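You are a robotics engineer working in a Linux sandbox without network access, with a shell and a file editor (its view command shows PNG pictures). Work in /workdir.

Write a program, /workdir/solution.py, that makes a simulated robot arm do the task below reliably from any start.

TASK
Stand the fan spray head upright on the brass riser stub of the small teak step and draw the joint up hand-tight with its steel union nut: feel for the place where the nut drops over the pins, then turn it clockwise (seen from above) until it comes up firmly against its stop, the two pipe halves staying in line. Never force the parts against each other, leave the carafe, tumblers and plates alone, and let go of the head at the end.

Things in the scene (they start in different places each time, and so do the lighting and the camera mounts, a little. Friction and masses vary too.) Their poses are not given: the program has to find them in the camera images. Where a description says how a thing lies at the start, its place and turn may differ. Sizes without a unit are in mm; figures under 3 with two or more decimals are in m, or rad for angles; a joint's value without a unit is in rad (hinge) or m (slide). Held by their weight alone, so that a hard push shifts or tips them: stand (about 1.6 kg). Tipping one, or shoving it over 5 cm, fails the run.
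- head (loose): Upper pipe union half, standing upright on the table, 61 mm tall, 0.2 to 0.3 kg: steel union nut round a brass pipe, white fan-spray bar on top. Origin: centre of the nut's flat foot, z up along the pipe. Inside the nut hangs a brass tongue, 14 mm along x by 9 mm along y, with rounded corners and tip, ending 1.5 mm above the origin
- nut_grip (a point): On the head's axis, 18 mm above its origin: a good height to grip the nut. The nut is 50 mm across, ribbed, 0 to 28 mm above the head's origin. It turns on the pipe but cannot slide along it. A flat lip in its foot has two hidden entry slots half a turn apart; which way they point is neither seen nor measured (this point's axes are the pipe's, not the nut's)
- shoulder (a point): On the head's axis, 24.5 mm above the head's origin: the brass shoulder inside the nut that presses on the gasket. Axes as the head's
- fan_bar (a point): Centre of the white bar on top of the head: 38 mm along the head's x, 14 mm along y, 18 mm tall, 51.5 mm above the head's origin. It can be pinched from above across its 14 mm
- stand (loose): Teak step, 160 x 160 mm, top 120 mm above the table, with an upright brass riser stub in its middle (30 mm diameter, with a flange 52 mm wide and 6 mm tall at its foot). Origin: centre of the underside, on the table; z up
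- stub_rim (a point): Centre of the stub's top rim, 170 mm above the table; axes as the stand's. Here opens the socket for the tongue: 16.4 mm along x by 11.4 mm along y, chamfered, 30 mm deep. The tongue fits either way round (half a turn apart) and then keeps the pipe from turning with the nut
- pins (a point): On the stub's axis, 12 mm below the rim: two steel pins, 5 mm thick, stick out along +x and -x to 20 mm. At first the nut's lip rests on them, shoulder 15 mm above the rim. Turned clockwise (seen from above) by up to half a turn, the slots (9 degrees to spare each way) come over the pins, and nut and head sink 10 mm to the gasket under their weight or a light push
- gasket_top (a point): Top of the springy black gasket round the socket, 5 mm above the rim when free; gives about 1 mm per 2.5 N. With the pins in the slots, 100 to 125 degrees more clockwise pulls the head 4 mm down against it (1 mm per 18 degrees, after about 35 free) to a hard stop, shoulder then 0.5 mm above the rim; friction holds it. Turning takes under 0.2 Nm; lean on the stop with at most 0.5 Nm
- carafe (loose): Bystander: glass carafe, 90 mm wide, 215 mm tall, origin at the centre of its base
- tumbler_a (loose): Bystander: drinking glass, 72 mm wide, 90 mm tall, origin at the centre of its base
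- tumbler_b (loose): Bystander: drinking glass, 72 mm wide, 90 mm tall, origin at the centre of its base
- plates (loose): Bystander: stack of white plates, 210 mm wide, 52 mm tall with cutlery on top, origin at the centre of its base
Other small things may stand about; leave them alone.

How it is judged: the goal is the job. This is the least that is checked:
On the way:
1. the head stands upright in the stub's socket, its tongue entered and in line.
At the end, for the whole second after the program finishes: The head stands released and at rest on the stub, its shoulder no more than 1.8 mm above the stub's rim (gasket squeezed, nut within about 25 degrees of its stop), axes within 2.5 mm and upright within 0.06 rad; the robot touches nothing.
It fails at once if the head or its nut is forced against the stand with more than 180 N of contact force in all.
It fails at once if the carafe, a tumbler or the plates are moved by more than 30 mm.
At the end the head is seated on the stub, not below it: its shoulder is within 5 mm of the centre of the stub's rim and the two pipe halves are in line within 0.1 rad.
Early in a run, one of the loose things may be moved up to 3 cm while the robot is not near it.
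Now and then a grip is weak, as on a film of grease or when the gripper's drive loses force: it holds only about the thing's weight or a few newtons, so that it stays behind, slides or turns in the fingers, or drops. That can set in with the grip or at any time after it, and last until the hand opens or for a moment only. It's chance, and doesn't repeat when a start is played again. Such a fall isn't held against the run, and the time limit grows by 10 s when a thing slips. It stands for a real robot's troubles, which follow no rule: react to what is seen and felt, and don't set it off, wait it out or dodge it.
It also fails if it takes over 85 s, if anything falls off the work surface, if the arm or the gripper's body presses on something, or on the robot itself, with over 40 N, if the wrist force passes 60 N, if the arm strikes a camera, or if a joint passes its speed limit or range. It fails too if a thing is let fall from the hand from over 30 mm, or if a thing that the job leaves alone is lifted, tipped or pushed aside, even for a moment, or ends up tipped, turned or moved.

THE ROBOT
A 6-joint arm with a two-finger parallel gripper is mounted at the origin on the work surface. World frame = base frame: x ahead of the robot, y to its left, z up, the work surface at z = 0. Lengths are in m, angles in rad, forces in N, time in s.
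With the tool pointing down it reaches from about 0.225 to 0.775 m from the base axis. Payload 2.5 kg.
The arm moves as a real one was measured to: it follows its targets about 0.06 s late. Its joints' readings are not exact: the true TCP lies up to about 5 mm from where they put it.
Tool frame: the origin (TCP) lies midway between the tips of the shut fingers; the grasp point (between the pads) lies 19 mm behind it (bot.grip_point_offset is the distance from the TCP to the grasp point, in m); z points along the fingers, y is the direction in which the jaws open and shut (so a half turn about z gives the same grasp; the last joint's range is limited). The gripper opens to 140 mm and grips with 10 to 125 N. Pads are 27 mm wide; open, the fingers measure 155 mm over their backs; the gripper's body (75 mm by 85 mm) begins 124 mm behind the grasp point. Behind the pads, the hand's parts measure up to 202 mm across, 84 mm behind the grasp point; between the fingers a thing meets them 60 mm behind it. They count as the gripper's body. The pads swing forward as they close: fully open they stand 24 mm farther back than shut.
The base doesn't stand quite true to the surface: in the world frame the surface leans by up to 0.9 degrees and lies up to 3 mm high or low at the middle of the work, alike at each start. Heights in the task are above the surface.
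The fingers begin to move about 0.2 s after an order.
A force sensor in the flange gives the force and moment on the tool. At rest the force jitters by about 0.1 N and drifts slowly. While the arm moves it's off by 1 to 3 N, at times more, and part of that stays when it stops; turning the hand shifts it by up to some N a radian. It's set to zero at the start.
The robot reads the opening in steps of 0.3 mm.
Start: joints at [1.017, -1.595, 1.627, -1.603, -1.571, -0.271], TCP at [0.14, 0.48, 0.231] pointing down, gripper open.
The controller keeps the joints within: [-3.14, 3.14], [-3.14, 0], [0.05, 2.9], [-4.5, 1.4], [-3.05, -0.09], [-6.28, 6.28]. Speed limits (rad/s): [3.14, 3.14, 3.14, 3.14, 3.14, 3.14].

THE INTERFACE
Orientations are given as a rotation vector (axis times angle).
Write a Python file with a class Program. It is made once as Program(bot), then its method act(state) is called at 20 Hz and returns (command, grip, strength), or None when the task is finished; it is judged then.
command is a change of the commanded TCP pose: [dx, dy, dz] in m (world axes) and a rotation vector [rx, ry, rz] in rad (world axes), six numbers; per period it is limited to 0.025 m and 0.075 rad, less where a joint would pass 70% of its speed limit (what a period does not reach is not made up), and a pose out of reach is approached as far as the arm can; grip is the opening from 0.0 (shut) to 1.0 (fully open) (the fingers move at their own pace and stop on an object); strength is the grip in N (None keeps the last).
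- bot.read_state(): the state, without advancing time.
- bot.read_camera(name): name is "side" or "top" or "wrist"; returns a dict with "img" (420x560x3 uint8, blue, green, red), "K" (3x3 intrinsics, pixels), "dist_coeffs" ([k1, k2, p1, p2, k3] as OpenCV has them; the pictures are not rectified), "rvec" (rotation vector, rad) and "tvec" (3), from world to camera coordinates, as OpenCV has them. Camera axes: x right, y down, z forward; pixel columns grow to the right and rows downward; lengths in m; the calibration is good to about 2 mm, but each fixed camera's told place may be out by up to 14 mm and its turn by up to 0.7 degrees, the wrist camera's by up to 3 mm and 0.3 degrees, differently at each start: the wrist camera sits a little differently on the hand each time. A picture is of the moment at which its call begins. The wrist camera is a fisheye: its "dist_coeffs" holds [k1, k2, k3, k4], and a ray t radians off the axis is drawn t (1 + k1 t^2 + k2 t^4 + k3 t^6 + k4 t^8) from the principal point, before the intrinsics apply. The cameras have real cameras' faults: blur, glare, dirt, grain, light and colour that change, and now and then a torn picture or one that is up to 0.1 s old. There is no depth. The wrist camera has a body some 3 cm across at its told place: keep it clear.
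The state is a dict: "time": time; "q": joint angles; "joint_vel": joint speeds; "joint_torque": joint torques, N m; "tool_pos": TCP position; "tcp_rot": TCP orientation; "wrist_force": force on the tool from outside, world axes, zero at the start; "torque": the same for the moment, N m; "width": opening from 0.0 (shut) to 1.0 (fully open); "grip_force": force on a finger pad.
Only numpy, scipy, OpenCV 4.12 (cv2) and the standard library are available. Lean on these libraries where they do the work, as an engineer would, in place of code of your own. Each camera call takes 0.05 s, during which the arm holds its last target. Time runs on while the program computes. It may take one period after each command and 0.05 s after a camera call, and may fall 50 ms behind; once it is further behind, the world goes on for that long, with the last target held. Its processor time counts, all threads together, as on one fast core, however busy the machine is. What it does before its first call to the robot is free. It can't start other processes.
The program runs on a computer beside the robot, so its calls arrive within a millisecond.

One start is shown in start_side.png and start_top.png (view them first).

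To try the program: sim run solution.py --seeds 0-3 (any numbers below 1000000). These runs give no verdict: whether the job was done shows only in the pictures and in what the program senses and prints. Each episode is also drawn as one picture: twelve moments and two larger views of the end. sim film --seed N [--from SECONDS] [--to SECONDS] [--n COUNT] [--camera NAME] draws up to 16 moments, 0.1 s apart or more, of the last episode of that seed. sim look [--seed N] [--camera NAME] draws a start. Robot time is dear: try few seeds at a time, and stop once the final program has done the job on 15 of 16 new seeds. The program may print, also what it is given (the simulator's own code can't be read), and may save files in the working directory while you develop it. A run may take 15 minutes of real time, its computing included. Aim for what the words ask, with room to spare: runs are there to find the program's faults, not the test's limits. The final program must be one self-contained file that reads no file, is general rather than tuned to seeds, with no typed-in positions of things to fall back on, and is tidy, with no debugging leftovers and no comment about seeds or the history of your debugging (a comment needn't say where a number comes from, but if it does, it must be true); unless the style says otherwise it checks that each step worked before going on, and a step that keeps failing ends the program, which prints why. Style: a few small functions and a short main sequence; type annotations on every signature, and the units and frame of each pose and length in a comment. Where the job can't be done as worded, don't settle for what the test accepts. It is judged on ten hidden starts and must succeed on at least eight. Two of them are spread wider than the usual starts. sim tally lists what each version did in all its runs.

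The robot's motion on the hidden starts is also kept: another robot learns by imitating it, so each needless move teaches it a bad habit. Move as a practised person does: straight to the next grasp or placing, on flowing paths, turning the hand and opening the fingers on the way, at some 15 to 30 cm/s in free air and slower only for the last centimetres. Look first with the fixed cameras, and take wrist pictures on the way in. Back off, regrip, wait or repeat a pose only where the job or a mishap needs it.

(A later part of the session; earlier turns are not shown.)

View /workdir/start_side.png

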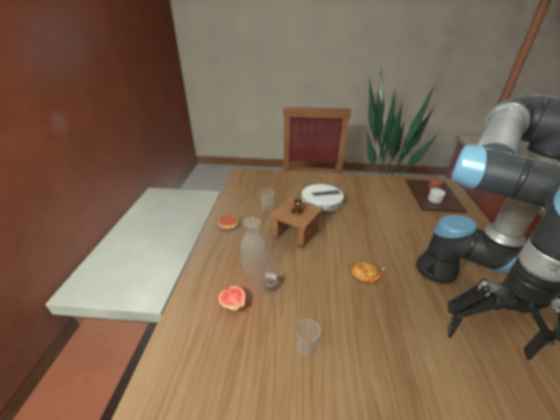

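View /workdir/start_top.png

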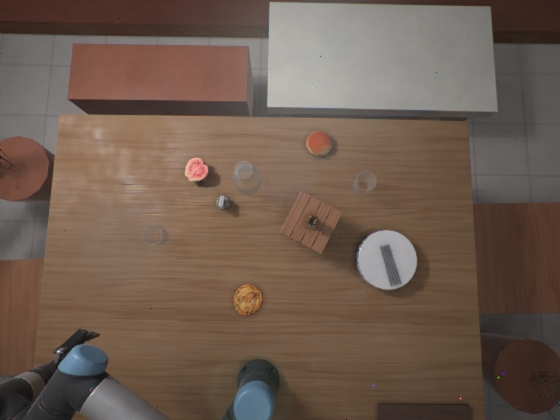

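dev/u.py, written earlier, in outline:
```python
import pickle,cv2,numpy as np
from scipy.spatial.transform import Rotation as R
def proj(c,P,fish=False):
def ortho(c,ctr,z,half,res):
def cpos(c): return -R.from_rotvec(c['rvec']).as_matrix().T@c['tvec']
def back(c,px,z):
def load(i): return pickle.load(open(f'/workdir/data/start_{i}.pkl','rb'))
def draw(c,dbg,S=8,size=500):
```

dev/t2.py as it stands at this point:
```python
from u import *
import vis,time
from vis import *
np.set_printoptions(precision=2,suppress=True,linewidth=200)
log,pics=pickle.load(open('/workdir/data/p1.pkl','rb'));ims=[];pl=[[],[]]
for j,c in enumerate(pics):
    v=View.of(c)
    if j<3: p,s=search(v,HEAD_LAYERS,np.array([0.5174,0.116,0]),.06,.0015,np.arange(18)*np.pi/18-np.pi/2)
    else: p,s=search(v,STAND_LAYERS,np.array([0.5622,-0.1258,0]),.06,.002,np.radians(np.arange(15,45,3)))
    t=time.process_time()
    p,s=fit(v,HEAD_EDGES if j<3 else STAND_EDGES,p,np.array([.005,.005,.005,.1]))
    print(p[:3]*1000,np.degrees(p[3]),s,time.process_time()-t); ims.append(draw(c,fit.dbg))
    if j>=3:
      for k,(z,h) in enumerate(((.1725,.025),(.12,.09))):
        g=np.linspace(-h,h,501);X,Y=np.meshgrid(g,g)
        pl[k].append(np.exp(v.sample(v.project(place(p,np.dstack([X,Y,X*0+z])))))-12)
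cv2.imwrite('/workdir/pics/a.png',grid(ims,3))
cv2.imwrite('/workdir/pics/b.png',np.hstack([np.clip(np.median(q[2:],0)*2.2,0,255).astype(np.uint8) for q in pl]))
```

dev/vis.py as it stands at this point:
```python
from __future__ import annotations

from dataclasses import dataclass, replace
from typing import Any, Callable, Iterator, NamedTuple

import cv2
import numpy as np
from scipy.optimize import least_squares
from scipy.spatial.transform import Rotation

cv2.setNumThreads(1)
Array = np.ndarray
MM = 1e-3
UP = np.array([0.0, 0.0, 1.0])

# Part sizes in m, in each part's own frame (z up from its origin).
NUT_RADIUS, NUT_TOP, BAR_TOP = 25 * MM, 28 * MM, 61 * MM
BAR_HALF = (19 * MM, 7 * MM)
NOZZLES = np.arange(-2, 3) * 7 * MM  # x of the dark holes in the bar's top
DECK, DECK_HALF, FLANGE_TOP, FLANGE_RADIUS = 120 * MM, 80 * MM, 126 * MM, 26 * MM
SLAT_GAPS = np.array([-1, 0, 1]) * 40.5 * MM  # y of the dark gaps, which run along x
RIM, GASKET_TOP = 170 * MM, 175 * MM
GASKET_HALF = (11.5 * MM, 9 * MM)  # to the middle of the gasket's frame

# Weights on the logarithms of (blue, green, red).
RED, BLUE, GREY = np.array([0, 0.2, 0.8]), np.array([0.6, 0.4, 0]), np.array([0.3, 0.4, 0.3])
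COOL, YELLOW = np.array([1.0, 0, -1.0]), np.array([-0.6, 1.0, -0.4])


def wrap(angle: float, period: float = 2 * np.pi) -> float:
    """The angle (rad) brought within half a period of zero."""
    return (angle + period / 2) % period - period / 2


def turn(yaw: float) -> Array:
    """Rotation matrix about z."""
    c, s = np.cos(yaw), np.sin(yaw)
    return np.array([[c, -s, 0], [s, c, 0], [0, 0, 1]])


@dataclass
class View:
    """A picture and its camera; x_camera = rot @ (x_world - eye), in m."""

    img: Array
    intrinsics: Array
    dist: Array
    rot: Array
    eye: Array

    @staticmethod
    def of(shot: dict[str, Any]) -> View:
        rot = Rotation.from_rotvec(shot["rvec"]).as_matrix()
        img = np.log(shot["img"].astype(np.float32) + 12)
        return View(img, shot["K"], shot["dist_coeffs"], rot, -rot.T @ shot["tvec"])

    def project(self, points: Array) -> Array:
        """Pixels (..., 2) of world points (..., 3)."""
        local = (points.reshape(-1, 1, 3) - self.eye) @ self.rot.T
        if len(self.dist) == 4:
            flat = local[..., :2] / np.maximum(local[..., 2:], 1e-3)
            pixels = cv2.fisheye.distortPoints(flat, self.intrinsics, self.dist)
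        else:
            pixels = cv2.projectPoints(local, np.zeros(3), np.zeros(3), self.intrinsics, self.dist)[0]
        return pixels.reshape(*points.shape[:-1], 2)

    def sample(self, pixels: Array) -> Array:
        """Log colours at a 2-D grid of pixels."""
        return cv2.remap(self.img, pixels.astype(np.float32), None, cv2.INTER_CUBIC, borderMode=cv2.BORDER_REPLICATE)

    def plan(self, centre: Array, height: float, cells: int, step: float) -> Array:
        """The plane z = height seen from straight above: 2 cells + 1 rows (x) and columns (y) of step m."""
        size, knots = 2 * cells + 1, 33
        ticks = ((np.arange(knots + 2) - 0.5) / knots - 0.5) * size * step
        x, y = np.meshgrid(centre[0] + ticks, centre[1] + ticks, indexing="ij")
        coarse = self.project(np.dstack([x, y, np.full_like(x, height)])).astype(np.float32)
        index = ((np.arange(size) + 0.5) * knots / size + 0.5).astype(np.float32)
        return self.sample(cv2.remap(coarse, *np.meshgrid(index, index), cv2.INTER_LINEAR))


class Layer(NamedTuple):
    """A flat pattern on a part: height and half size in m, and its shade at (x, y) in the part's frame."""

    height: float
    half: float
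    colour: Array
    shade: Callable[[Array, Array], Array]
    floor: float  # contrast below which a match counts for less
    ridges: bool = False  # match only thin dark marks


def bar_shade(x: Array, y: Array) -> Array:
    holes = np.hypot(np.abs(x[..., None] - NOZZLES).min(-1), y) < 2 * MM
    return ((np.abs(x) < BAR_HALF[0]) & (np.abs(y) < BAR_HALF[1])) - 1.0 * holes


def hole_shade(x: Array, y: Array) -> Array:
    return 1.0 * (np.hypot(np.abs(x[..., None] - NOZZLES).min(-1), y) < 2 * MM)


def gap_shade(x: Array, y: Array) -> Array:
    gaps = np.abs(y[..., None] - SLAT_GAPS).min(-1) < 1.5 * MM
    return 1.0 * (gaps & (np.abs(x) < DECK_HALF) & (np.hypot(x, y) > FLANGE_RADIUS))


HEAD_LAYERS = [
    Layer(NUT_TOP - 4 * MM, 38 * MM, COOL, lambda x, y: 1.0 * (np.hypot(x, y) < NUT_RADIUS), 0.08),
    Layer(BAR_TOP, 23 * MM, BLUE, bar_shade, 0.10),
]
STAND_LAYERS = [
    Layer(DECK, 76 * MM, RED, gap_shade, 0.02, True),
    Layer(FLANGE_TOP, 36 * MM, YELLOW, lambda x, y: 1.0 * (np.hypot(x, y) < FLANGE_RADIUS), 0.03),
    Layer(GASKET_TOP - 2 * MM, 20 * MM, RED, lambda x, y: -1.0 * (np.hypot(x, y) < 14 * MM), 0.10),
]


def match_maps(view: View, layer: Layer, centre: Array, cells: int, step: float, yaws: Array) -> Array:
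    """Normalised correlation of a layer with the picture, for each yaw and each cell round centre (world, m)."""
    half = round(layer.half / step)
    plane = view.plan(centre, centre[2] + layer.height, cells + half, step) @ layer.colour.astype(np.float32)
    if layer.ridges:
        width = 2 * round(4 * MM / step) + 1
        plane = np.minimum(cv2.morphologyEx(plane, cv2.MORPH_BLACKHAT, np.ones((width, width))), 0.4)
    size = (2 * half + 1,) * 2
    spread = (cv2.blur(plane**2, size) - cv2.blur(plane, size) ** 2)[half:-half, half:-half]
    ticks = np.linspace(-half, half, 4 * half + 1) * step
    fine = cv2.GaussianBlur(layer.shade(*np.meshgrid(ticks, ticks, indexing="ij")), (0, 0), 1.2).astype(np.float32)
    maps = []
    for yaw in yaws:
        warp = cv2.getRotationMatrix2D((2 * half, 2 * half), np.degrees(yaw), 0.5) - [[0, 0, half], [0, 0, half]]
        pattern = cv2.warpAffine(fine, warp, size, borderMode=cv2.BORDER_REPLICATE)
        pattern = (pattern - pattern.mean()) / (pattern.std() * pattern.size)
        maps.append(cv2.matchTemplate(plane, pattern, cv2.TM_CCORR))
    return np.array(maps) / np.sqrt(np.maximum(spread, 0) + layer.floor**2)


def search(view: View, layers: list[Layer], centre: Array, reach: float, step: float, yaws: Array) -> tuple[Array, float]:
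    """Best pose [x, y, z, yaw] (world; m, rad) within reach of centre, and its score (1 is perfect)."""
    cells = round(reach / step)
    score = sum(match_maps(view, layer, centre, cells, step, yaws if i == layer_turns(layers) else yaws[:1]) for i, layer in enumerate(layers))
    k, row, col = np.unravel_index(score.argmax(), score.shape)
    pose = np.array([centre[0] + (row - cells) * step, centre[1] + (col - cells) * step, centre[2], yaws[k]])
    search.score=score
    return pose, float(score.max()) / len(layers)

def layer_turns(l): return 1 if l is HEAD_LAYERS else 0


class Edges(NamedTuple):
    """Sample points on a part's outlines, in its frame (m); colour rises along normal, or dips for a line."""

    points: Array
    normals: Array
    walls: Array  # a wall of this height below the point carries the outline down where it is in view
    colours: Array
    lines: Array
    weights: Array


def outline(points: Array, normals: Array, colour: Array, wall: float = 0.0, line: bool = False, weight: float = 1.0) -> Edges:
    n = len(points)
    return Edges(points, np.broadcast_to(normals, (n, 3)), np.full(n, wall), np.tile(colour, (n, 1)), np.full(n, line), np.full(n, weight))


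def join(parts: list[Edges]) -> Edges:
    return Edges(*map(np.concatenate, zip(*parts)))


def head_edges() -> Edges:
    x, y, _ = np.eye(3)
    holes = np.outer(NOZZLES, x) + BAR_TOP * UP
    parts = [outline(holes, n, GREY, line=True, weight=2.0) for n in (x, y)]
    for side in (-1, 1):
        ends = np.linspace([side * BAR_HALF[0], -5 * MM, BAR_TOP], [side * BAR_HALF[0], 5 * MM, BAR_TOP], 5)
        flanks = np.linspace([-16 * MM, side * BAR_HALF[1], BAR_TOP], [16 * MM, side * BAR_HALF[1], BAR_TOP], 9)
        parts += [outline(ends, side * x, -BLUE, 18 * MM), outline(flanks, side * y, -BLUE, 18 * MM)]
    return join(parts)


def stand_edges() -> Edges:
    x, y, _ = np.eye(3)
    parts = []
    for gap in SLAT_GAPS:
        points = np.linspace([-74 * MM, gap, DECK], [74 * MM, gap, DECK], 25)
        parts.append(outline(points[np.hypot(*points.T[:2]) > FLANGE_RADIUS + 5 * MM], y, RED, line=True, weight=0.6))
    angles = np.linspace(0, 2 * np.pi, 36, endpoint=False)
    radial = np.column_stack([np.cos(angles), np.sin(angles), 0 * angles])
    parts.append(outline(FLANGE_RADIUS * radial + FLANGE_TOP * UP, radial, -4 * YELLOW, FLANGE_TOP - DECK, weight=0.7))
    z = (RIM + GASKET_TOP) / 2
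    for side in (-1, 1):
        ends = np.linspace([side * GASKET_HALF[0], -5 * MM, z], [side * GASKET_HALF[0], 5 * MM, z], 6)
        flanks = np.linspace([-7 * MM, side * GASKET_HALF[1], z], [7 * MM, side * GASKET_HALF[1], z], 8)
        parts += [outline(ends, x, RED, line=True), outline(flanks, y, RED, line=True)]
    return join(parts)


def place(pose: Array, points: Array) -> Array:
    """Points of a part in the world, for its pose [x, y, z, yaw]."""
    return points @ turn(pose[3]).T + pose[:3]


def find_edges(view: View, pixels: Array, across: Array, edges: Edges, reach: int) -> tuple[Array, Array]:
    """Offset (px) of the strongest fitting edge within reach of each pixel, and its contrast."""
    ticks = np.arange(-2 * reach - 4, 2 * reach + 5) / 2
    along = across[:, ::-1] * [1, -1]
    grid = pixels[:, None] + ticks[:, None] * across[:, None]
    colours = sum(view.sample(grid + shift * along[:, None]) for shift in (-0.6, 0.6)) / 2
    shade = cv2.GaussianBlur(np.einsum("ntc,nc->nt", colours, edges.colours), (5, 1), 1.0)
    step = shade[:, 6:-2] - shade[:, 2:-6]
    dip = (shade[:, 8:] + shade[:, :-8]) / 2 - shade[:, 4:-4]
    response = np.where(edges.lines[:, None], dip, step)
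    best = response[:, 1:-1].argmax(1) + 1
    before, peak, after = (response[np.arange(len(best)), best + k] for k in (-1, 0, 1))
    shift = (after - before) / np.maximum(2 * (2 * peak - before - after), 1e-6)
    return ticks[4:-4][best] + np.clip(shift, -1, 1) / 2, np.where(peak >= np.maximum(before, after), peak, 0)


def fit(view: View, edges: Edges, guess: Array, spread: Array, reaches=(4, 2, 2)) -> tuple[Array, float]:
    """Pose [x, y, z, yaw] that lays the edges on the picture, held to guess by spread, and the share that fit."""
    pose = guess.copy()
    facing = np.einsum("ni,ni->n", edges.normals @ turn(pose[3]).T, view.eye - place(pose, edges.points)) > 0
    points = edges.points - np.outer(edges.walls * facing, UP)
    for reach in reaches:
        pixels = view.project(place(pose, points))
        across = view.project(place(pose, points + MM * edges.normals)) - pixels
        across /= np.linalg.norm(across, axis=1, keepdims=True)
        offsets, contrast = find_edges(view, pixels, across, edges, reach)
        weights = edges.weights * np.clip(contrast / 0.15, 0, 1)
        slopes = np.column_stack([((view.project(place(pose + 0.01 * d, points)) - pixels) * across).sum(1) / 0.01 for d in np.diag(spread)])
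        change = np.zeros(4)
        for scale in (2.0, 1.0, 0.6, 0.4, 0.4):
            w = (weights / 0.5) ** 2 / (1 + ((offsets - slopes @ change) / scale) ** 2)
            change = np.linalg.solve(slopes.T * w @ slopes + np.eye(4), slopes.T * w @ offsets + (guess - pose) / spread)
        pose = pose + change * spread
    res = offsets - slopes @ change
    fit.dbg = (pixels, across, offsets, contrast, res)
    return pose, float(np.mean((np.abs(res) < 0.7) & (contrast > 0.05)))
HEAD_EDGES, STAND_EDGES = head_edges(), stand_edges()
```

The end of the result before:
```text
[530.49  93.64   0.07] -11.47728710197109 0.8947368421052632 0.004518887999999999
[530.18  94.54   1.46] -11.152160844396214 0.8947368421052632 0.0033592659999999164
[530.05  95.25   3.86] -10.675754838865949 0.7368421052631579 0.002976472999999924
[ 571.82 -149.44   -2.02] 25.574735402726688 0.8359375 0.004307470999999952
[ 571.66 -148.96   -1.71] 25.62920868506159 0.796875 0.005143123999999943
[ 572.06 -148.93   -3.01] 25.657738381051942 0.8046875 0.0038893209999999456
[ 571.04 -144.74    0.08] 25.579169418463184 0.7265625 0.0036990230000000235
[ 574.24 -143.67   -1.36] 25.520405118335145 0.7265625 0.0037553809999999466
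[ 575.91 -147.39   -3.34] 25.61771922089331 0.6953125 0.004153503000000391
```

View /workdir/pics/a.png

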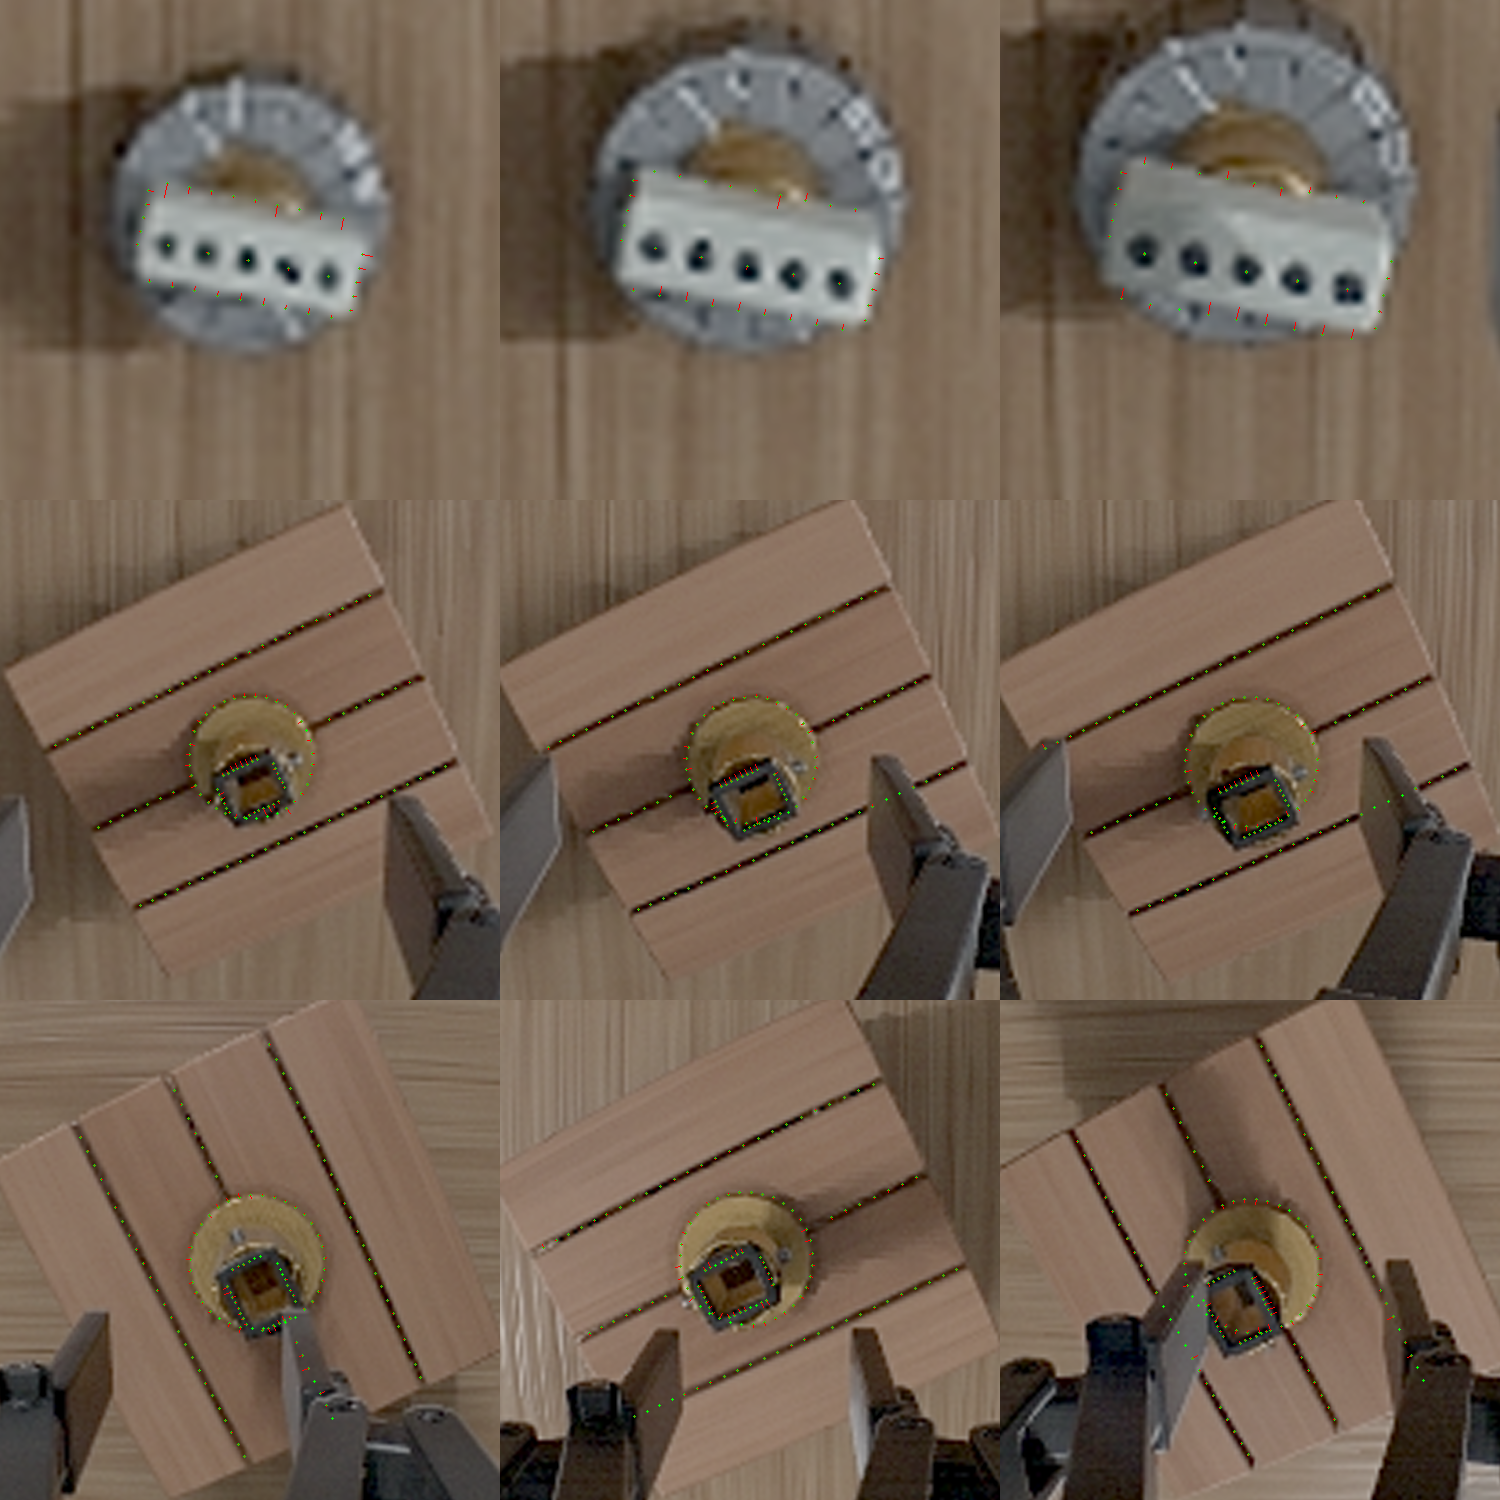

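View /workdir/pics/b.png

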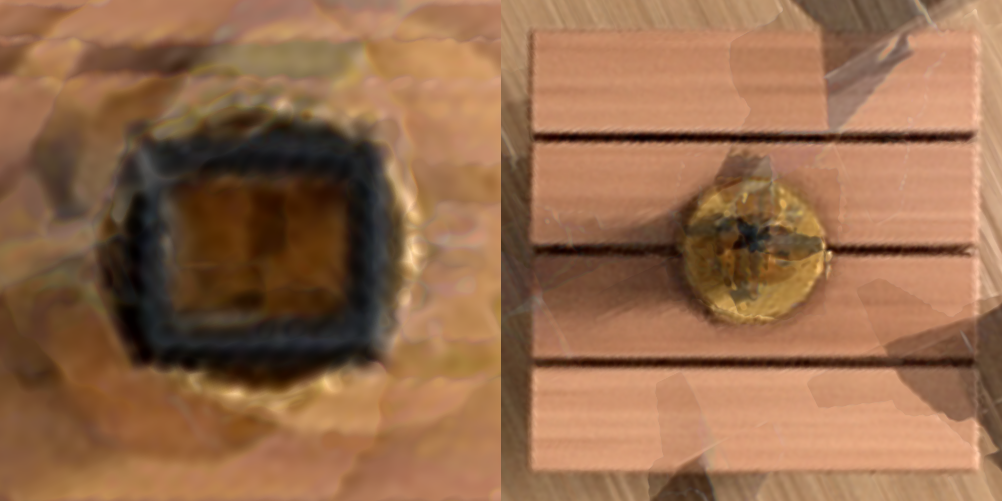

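```bash
cd /workdir; cat >> dev/vis.py <<'E'

def pad_edges() -> Edges:
    x, y, _ = np.eye(3)
    parts=[]
    for side in (-1, 1):
        inner, back = side * 70 * MM, side * 77.5 * MM
        parts += [outline(np.linspace([-10 * MM, inner, 24 * MM], [10 * MM, inner, 24 * MM], 10), side * -y, RED),
                  outline(np.linspace([-13.5 * MM, inner, 30 * MM], [-13.5 * MM, inner, 60 * MM], 10), -x, RED),
                  outline(np.linspace([13.5 * MM, back, 45 * MM], [13.5 * MM, back, 75 * MM], 10), x, RED)]
    return join(parts)
PAD_EDGES=pad_edges()
E
cat > dev/t3.py <<'E'
from u import *
from vis import *
np.set_printoptions(precision=2,suppress=True,linewidth=200)
ims=[];A=[]
for i in range(16):
  d=load(i);st=d['state'];r=R.from_rotvec(st['tcp_rot']).as_matrix();g=np.r_[st['tool_pos'],np.arctan2(r[1,0],r[0,0])];o=[]
  for c in d['wrist']:
    p,s=fit(View.of(c),PAD_EDGES,g,np.array([.003,.003,.003,.005]),(6,3,2))
    e=turn(g[3]).T@(p-g)[:3]*1000;o+=[e,round(np.degrees(p[3]-g[3]),2),round(s,2)]
  print(i,*o);A.append(e);ims.append(draw(c,fit.dbg,size=750)[280:470])
print(np.mean(A,0),np.std(A,0))
cv2.imwrite('/workdir/pics/a.png',grid(ims[:12],2))
E
python3 dev/t3.py
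```

View /workdir/pics/a.png

```text
0 [-0.8  -1.54  2.12] 0.12 0.67 [-0.8  -1.54  2.15] 0.13 0.67
1 [-0.04  1.22  2.67] 0.17 0.67 [-0.03  1.21  2.67] 0.13 0.67
2 [-1.4  -1.68  0.82] -0.24 0.67 [-1.41 -1.68  0.82] -0.24 0.67
3 [ 1.16 -0.95  2.89] 0.18 0.67 [ 1.17 -0.95  2.89] 0.18 0.67
4 [-1.08 -1.03 -0.34] 0.19 0.67 [-1.08 -1.03 -0.33] 0.19 0.67
5 [ 0.61 -1.68  1.08] -0.11 0.67 [ 0.59 -1.69  1.07] -0.11 0.67
6 [ 1.48 -2.16  4.65] 0.28 0.67 [ 1.43 -2.17  4.62] 0.29 0.67
7 [ 0.77 -0.26  2.43] 0.14 0.67 [ 0.77 -0.27  2.42] 0.13 0.67
8 [-0.02 -0.06  1.97] -0.28 0.67 [-0.03 -0.06  1.96] -0.27 0.67
9 [ 1.4  -2.22  2.5 ] -0.01 0.67 [ 1.4  -2.22  2.48] -0.01 0.67
10 [-0.67  1.05 -0.08] 0.24 0.67 [-0.67  1.05 -0.07] 0.24 0.67
11 [-2.46 -2.14  0.54] 0.67 0.58 [-2.53 -2.14  0.56] 0.73 0.67
12 [-0.39 -0.48  4.43] -0.07 0.67 [-0.36 -0.48  4.46] -0.07 0.67
13 [ 1.22 -2.67  3.07] -0.16 0.67 [ 1.21 -2.67  3.08] -0.16 0.67
14 [ 0.03 -1.41  2.42] 0.13 0.67 [-0.02 -1.39  2.38] 0.15 0.67
15 [0.25 1.94 3.71] -0.7 0.67 [0.42 1.94 3.7 ] -0.58 0.55
[ 0.   -0.88  2.18] [1.08 1.31 1.42]
```

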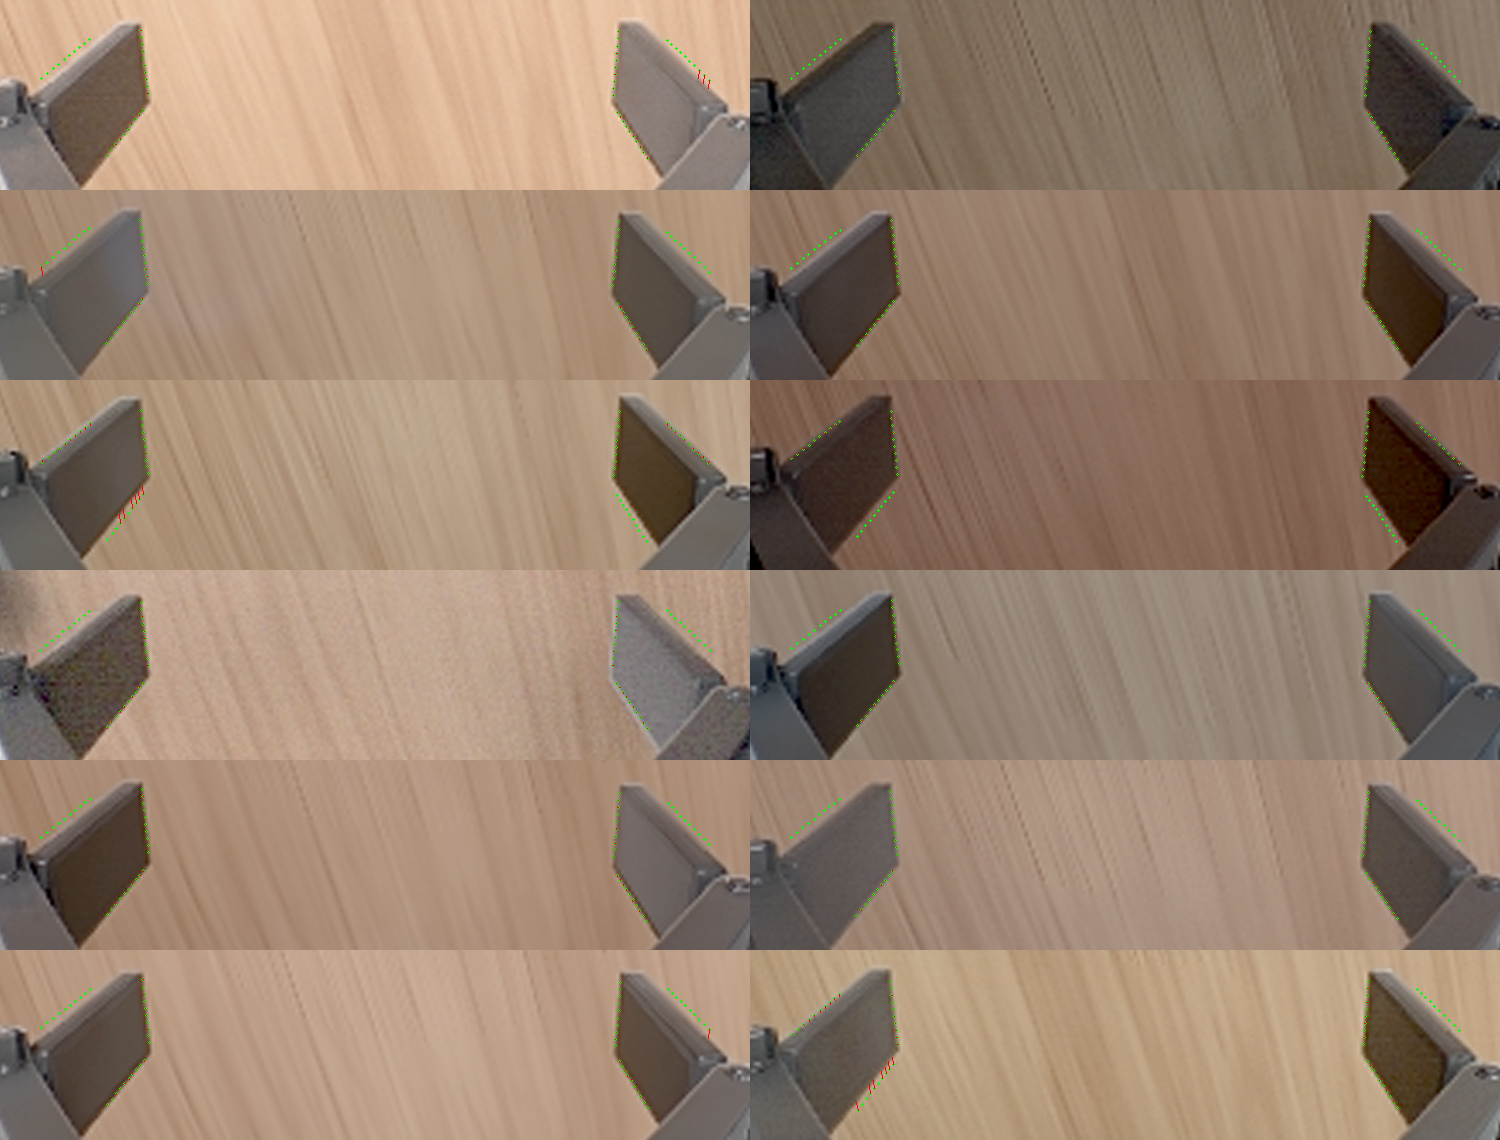

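```bash
cd /workdir; cat > dev/t4.py <<'E'
from u import *
from vis import *
A=[]
for i in range(16):
  if i in (4,5): continue
  d=load(i);st=d['state'];r=R.from_rotvec(st['tcp_rot']).as_matrix();g=np.r_[st['tool_pos'],np.arctan2(r[1,0],r[0,0])]
  v=View.of(d['wrist'][0]);p,s=fit(v,PAD_EDGES,g,np.array([.003,.003,.003,.005]),(6,3,2))
  o=[]
  for sg in (1,-1):
    X,Y=np.meshgrid(np.linspace(.03,-.04,701),sg*np.linspace(.055,.125,701),indexing='ij')
    o.append(v.sample(v.project(place(p,np.dstack([X,Y,X*0+.024])))))
  o=np.hstack(o);A.append(o-o.mean())
m=np.mean(A,0);m=cv2.normalize(m,None,0,255,cv2.NORM_MINMAX).astype(np.uint8)
for k in range(0,701,100): m[k,::4]=(0,255,0); m[::4,k]=(0,255,0);m[::4,k+701]=(0,255,0)
cv2.imwrite('/workdir/pics/a.png',m)
E
python3 dev/t4.py
```

View /workdir/pics/a.png

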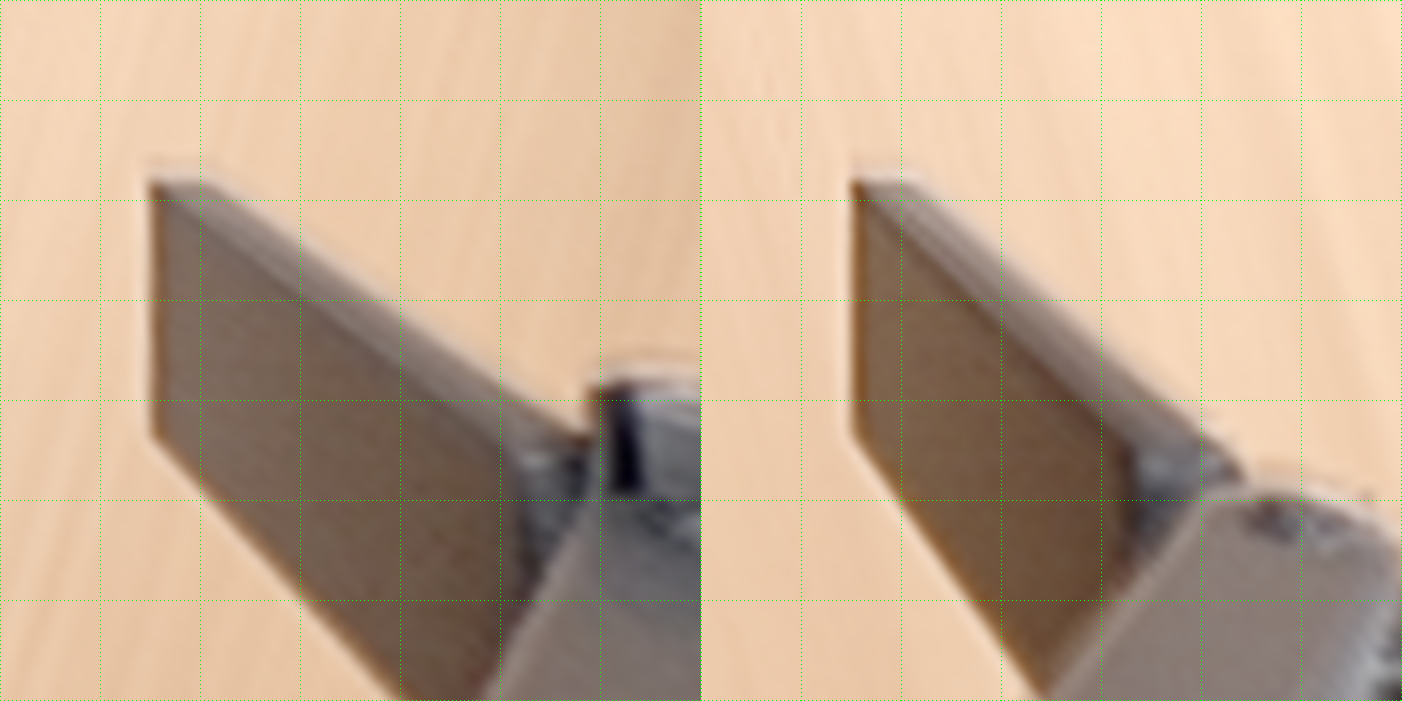

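```bash
cd /workdir; python3 - <<'E'
s=open('dev/vis.py').read()
s=s.replace('img = np.log(shot["img"].astype(np.float32) + 12)','img = shot["img"].astype(np.float32) + 12')
s=s.replace('plane = view.plan(centre, centre[2] + layer.height, cells + half, step) @','plane = np.log(np.maximum(view.plan(centre, centre[2] + layer.height, cells + half, step), 1)) @')
s=s.replace('''    shade = cv2.GaussianBlur(np.einsum''','''    colours /= colours.mean(1, keepdims=True)
    shade = cv2.GaussianBlur(np.einsum''')
s=s.replace('side * 77.5','side * 76.5').replace("[13.5 * MM, back, 45 * MM], [13.5 * MM, back, 75 * MM]","[13.5 * MM, back, 28 * MM], [13.5 * MM, back, 60 * MM]")
s=s.replace('(11.5 * MM, 9 * MM)','(11.3 * MM, 9.4 * MM)')
open('dev/vis.py','w').write(s)
E
python3 dev/t3.py; python3 dev/t2.py
```

View /workdir/pics/a.png

```text
0 [-1.33 -1.59  1.81] -0.15 0.7 [-1.33 -1.6   1.84] -0.15 0.65
1 [-1.19  1.29  2.34] 0.05 0.73 [-1.16  1.29  2.33] 0.04 0.72
2 [-2.67 -1.65  0.54] -0.0 0.58 [-2.67 -1.65  0.54] -0.01 0.58
3 [ 0.64 -0.98  2.53] -0.13 0.63 [ 0.62 -0.97  2.51] -0.13 0.62
4 [-0.06 -1.03 -0.99] 0.1 0.52 [-0.08 -1.02 -0.97] 0.11 0.52
5 [ 2.04 -1.67  0.4 ] -0.02 0.62 [ 2.06 -1.67  0.4 ] -0.02 0.55
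6 [ 1.36 -2.22  4.45] 0.26 0.67 [ 1.31 -2.22  4.45] 0.25 0.67
7 [ 0.17 -0.28  2.11] -0.15 0.6 [ 0.17 -0.29  2.1 ] -0.15 0.62
8 [-0.44 -0.1   1.46] -0.41 0.67 [-0.45 -0.1   1.46] -0.41 0.68
9 [ 0.11 -2.22  2.2 ] 0.02 0.55 [ 0.08 -2.22  2.18] 0.03 0.58
10 [-1.91  1.03 -0.32] -0.09 0.58 [-1.94  1.04 -0.28] -0.09 0.58
11 [-2.93 -2.22  0.19] 0.14 0.6 [-2.95 -2.22  0.21] 0.12 0.62
12 [ 0.97 -0.41  3.82] -0.04 0.75 [ 0.98 -0.41  3.8 ] -0.04 0.75
13 [-0.17 -2.67  2.82] -0.0 0.73 [-0.16 -2.67  2.82] -0.0 0.72
14 [-1.15 -1.4   2.14] -0.05 0.58 [-1.18 -1.39  2.14] -0.04 0.57
15 [0.23 1.99 3.36] -0.02 0.62 [0.26 1.99 3.36] -0.01 0.62
[-0.4  -0.88  1.81] [1.35 1.33 1.45]
[530.49  93.53  -0.61] -11.460185571814819 0.868421052631579 0.0031396029999999353
[530.25  94.37   0.9 ] -11.402298130756552 0.8947368421052632 0.0026475240000001232
[530.1   95.34   3.82] -10.697795633889722 0.7631578947368421 0.002471289000000043
[ 571.98 -149.34   -1.43] 25.539709050430634 0.8359375 0.0028745159999998826
[ 571.87 -148.91   -1.4 ] 25.60805125449852 0.7109375 0.003129858999999957
[ 571.86 -149.     -3.11] 25.65057314858297 0.796875 0.0026286599999998383
[ 571.04 -144.62   -0.21] 25.552080566835787 0.734375 0.004549552000000068
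[ 574.85 -143.42    0.69] 25.608266850637506 0.7109375 0.0024780130000001677
[ 576.45 -146.93   -1.68] 25.595957666471577 0.6328125 0.0032220609999997762
/workdir/dev/t2.py:16: RuntimeWarning: overflow encountered in exp
  pl[k].append(np.exp(v.sample(v.project(place(p,np.dstack([X,Y,X*0+z])))))-12)
numpy/_core/_methods.py:134: RuntimeWarning: overflow encountered in reduce
  ret = umr_sum(arr, axis, dtype, out, keepdims, where=where)
/workdir/dev/t2.py:18: RuntimeWarning: overflow encountered in multiply
  cv2.imwrite('/workdir/pics/b.png',np.hstack([np.clip(np.median(q[2:],0)*2.2,0,255).astype(np.uint8) for q in pl]))
```

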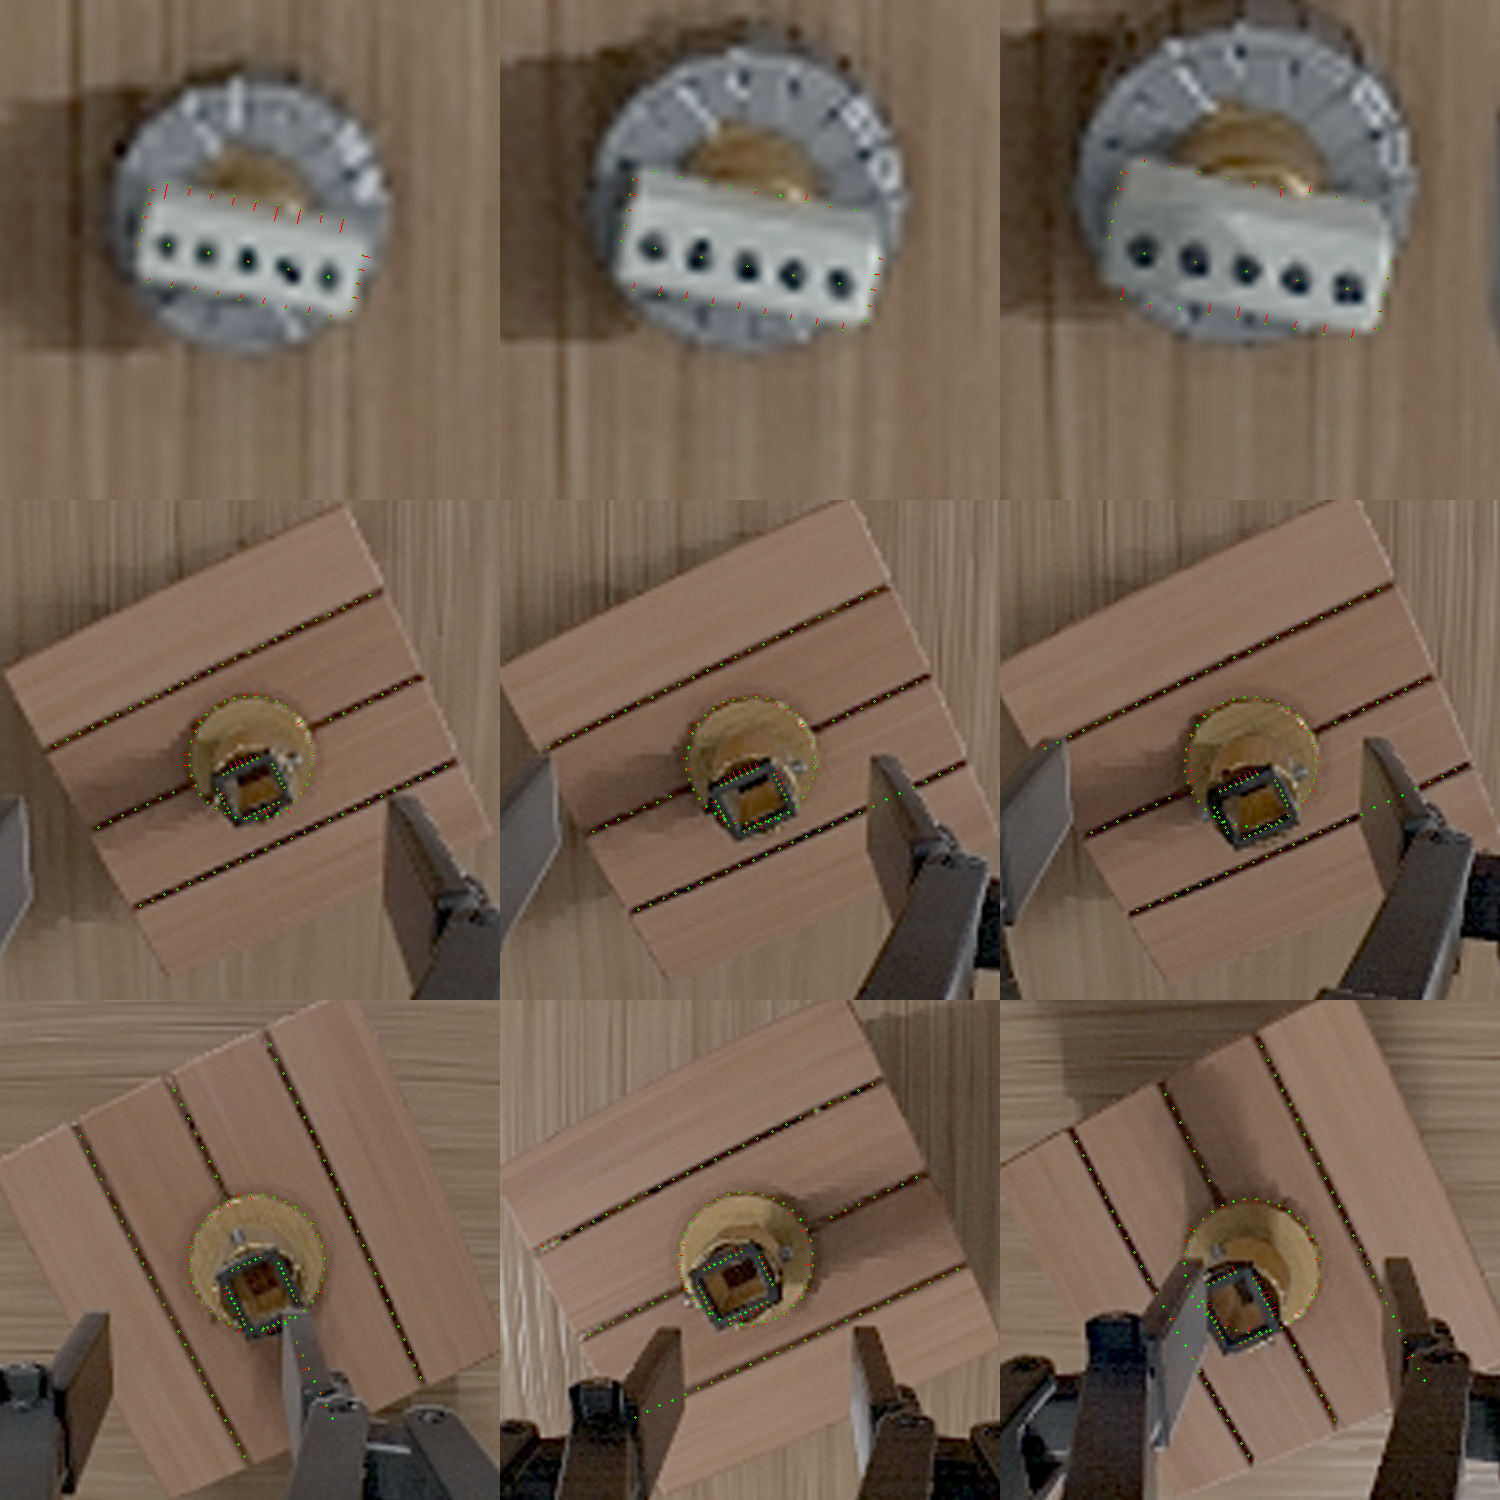

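```bash
cd /workdir; cat > dev/t5.py <<'E'
from u import *
from vis import *
import vis
np.set_printoptions(precision=2,suppress=True,linewidth=200)
def pe(w,t,h):
    x, y, _ = np.eye(3);parts=[]
    for side in (-1, 1):
        inner, back = side * h * MM, side * (h+t) * MM
        parts += [outline(np.linspace([-10 * MM, inner, 24 * MM], [10 * MM, inner, 24 * MM], 10), side * -y, RED),
                  outline(np.linspace([-w * MM, inner, 28 * MM], [-w * MM, inner, 60 * MM], 10), -x, RED),
                  outline(np.linspace([w * MM, back, 28 * MM], [w * MM, back, 60 * MM], 10), x, RED)]
    return join(parts)
for par in [(13,5.5,70.3),(13,5,70.3),(13,4.5,70.5),(12.8,5,70.5)]:
  A=[];S=[];RS=[]
  for i in range(16):
    d=load(i);st=d['state'];r=R.from_rotvec(st['tcp_rot']).as_matrix();g=np.r_[st['tool_pos'],np.arctan2(r[1,0],r[0,0])]
    p,s=fit(View.of(d['wrist'][0]),pe(*par),g,np.array([.003,.003,.003,.005]),(6,3,2))
    A.append(turn(g[3]).T@(p-g)[:3]*1000);S.append(s);RS.append(fit.dbg[4])
  print(par,np.mean(A,0),np.std(A,0),A[1],np.min(S),np.median(RS,0).reshape(6,10).mean(1),np.std(np.reshape(RS,(16,6,10)).mean(2),0))
print(np.median(RS,0).reshape(6,10))
ims=[]
for i in range(16):
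    v=View.of(load(i)['top'][0]);pl=np.log(np.maximum(v.plan(np.array([.5,0]),.05,90,.005),1))@COOL.astype(np.float32)
    pl=cv2.GaussianBlur(pl,(0,0),1.5); lo=cv2.morphologyEx(pl,cv2.MORPH_TOPHAT,cv2.getStructuringElement(cv2.MORPH_ELLIPSE,(31,31)))
    im=cv2.cvtColor(np.clip(lo*700,0,255).astype(np.uint8),cv2.COLOR_GRAY2BGR); im[lo>.13,2]=255;im[lo>.13,0]=0
    ims.append(cv2.resize(im[::-1,::-1],None,fx=2,fy=2))
cv2.imwrite('/workdir/pics/a.png',grid(ims,4))
E
python3 dev/t5.py
```

View /workdir/pics/a.png

```text
(13, 5.5, 70.3) [-0.32 -0.85  1.21] [1.25 1.34 1.51] [-0.81  1.33  1.97] 0.9666666666666667 [ 0.01  0.25  0.27  0.02 -0.05 -0.05] [0.04 0.14 0.11 0.03 0.18 0.17]
(13, 5, 70.3) [-0.11 -0.86  1.31] [1.26 1.34 1.5 ] [-0.61  1.33  2.03] 0.8333333333333334 [0.04 0.45 0.47 0.04 0.11 0.1 ] [0.03 0.21 0.17 0.02 0.2  0.16]
(13, 4.5, 70.5) [-0.08 -0.84  0.79] [1.29 1.34 1.49] [-0.59  1.36  1.47] 0.6833333333333333 [0.06 0.63 0.75 0.06 0.31 0.27] [0.01 0.33 0.32 0.02 0.24 0.13]
(12.8, 5, 70.5) [-0.22 -0.84  0.8 ] [1.27 1.34 1.49] [-0.74  1.36  1.45] 0.65 [0.06 0.73 0.62 0.06 0.35 0.27] [0.01 0.35 0.29 0.02 0.26 0.13]
[[0.08 0.05 0.03 0.06 0.05 0.09 0.08 0.06 0.03 0.07]
 [0.79 0.61 0.81 0.6  0.82 0.66 0.72 0.7  0.8  0.78]
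 [0.3  0.53 0.52 0.54 0.59 0.62 0.68 0.68 0.83 0.9 ]
 [0.07 0.04 0.02 0.05 0.05 0.03 0.05 0.06 0.08 0.11]
 [0.34 0.3  0.32 0.29 0.39 0.37 0.37 0.38 0.41 0.35]
 [0.19 0.32 0.23 0.3  0.3  0.21 0.26 0.28 0.3  0.34]]
```

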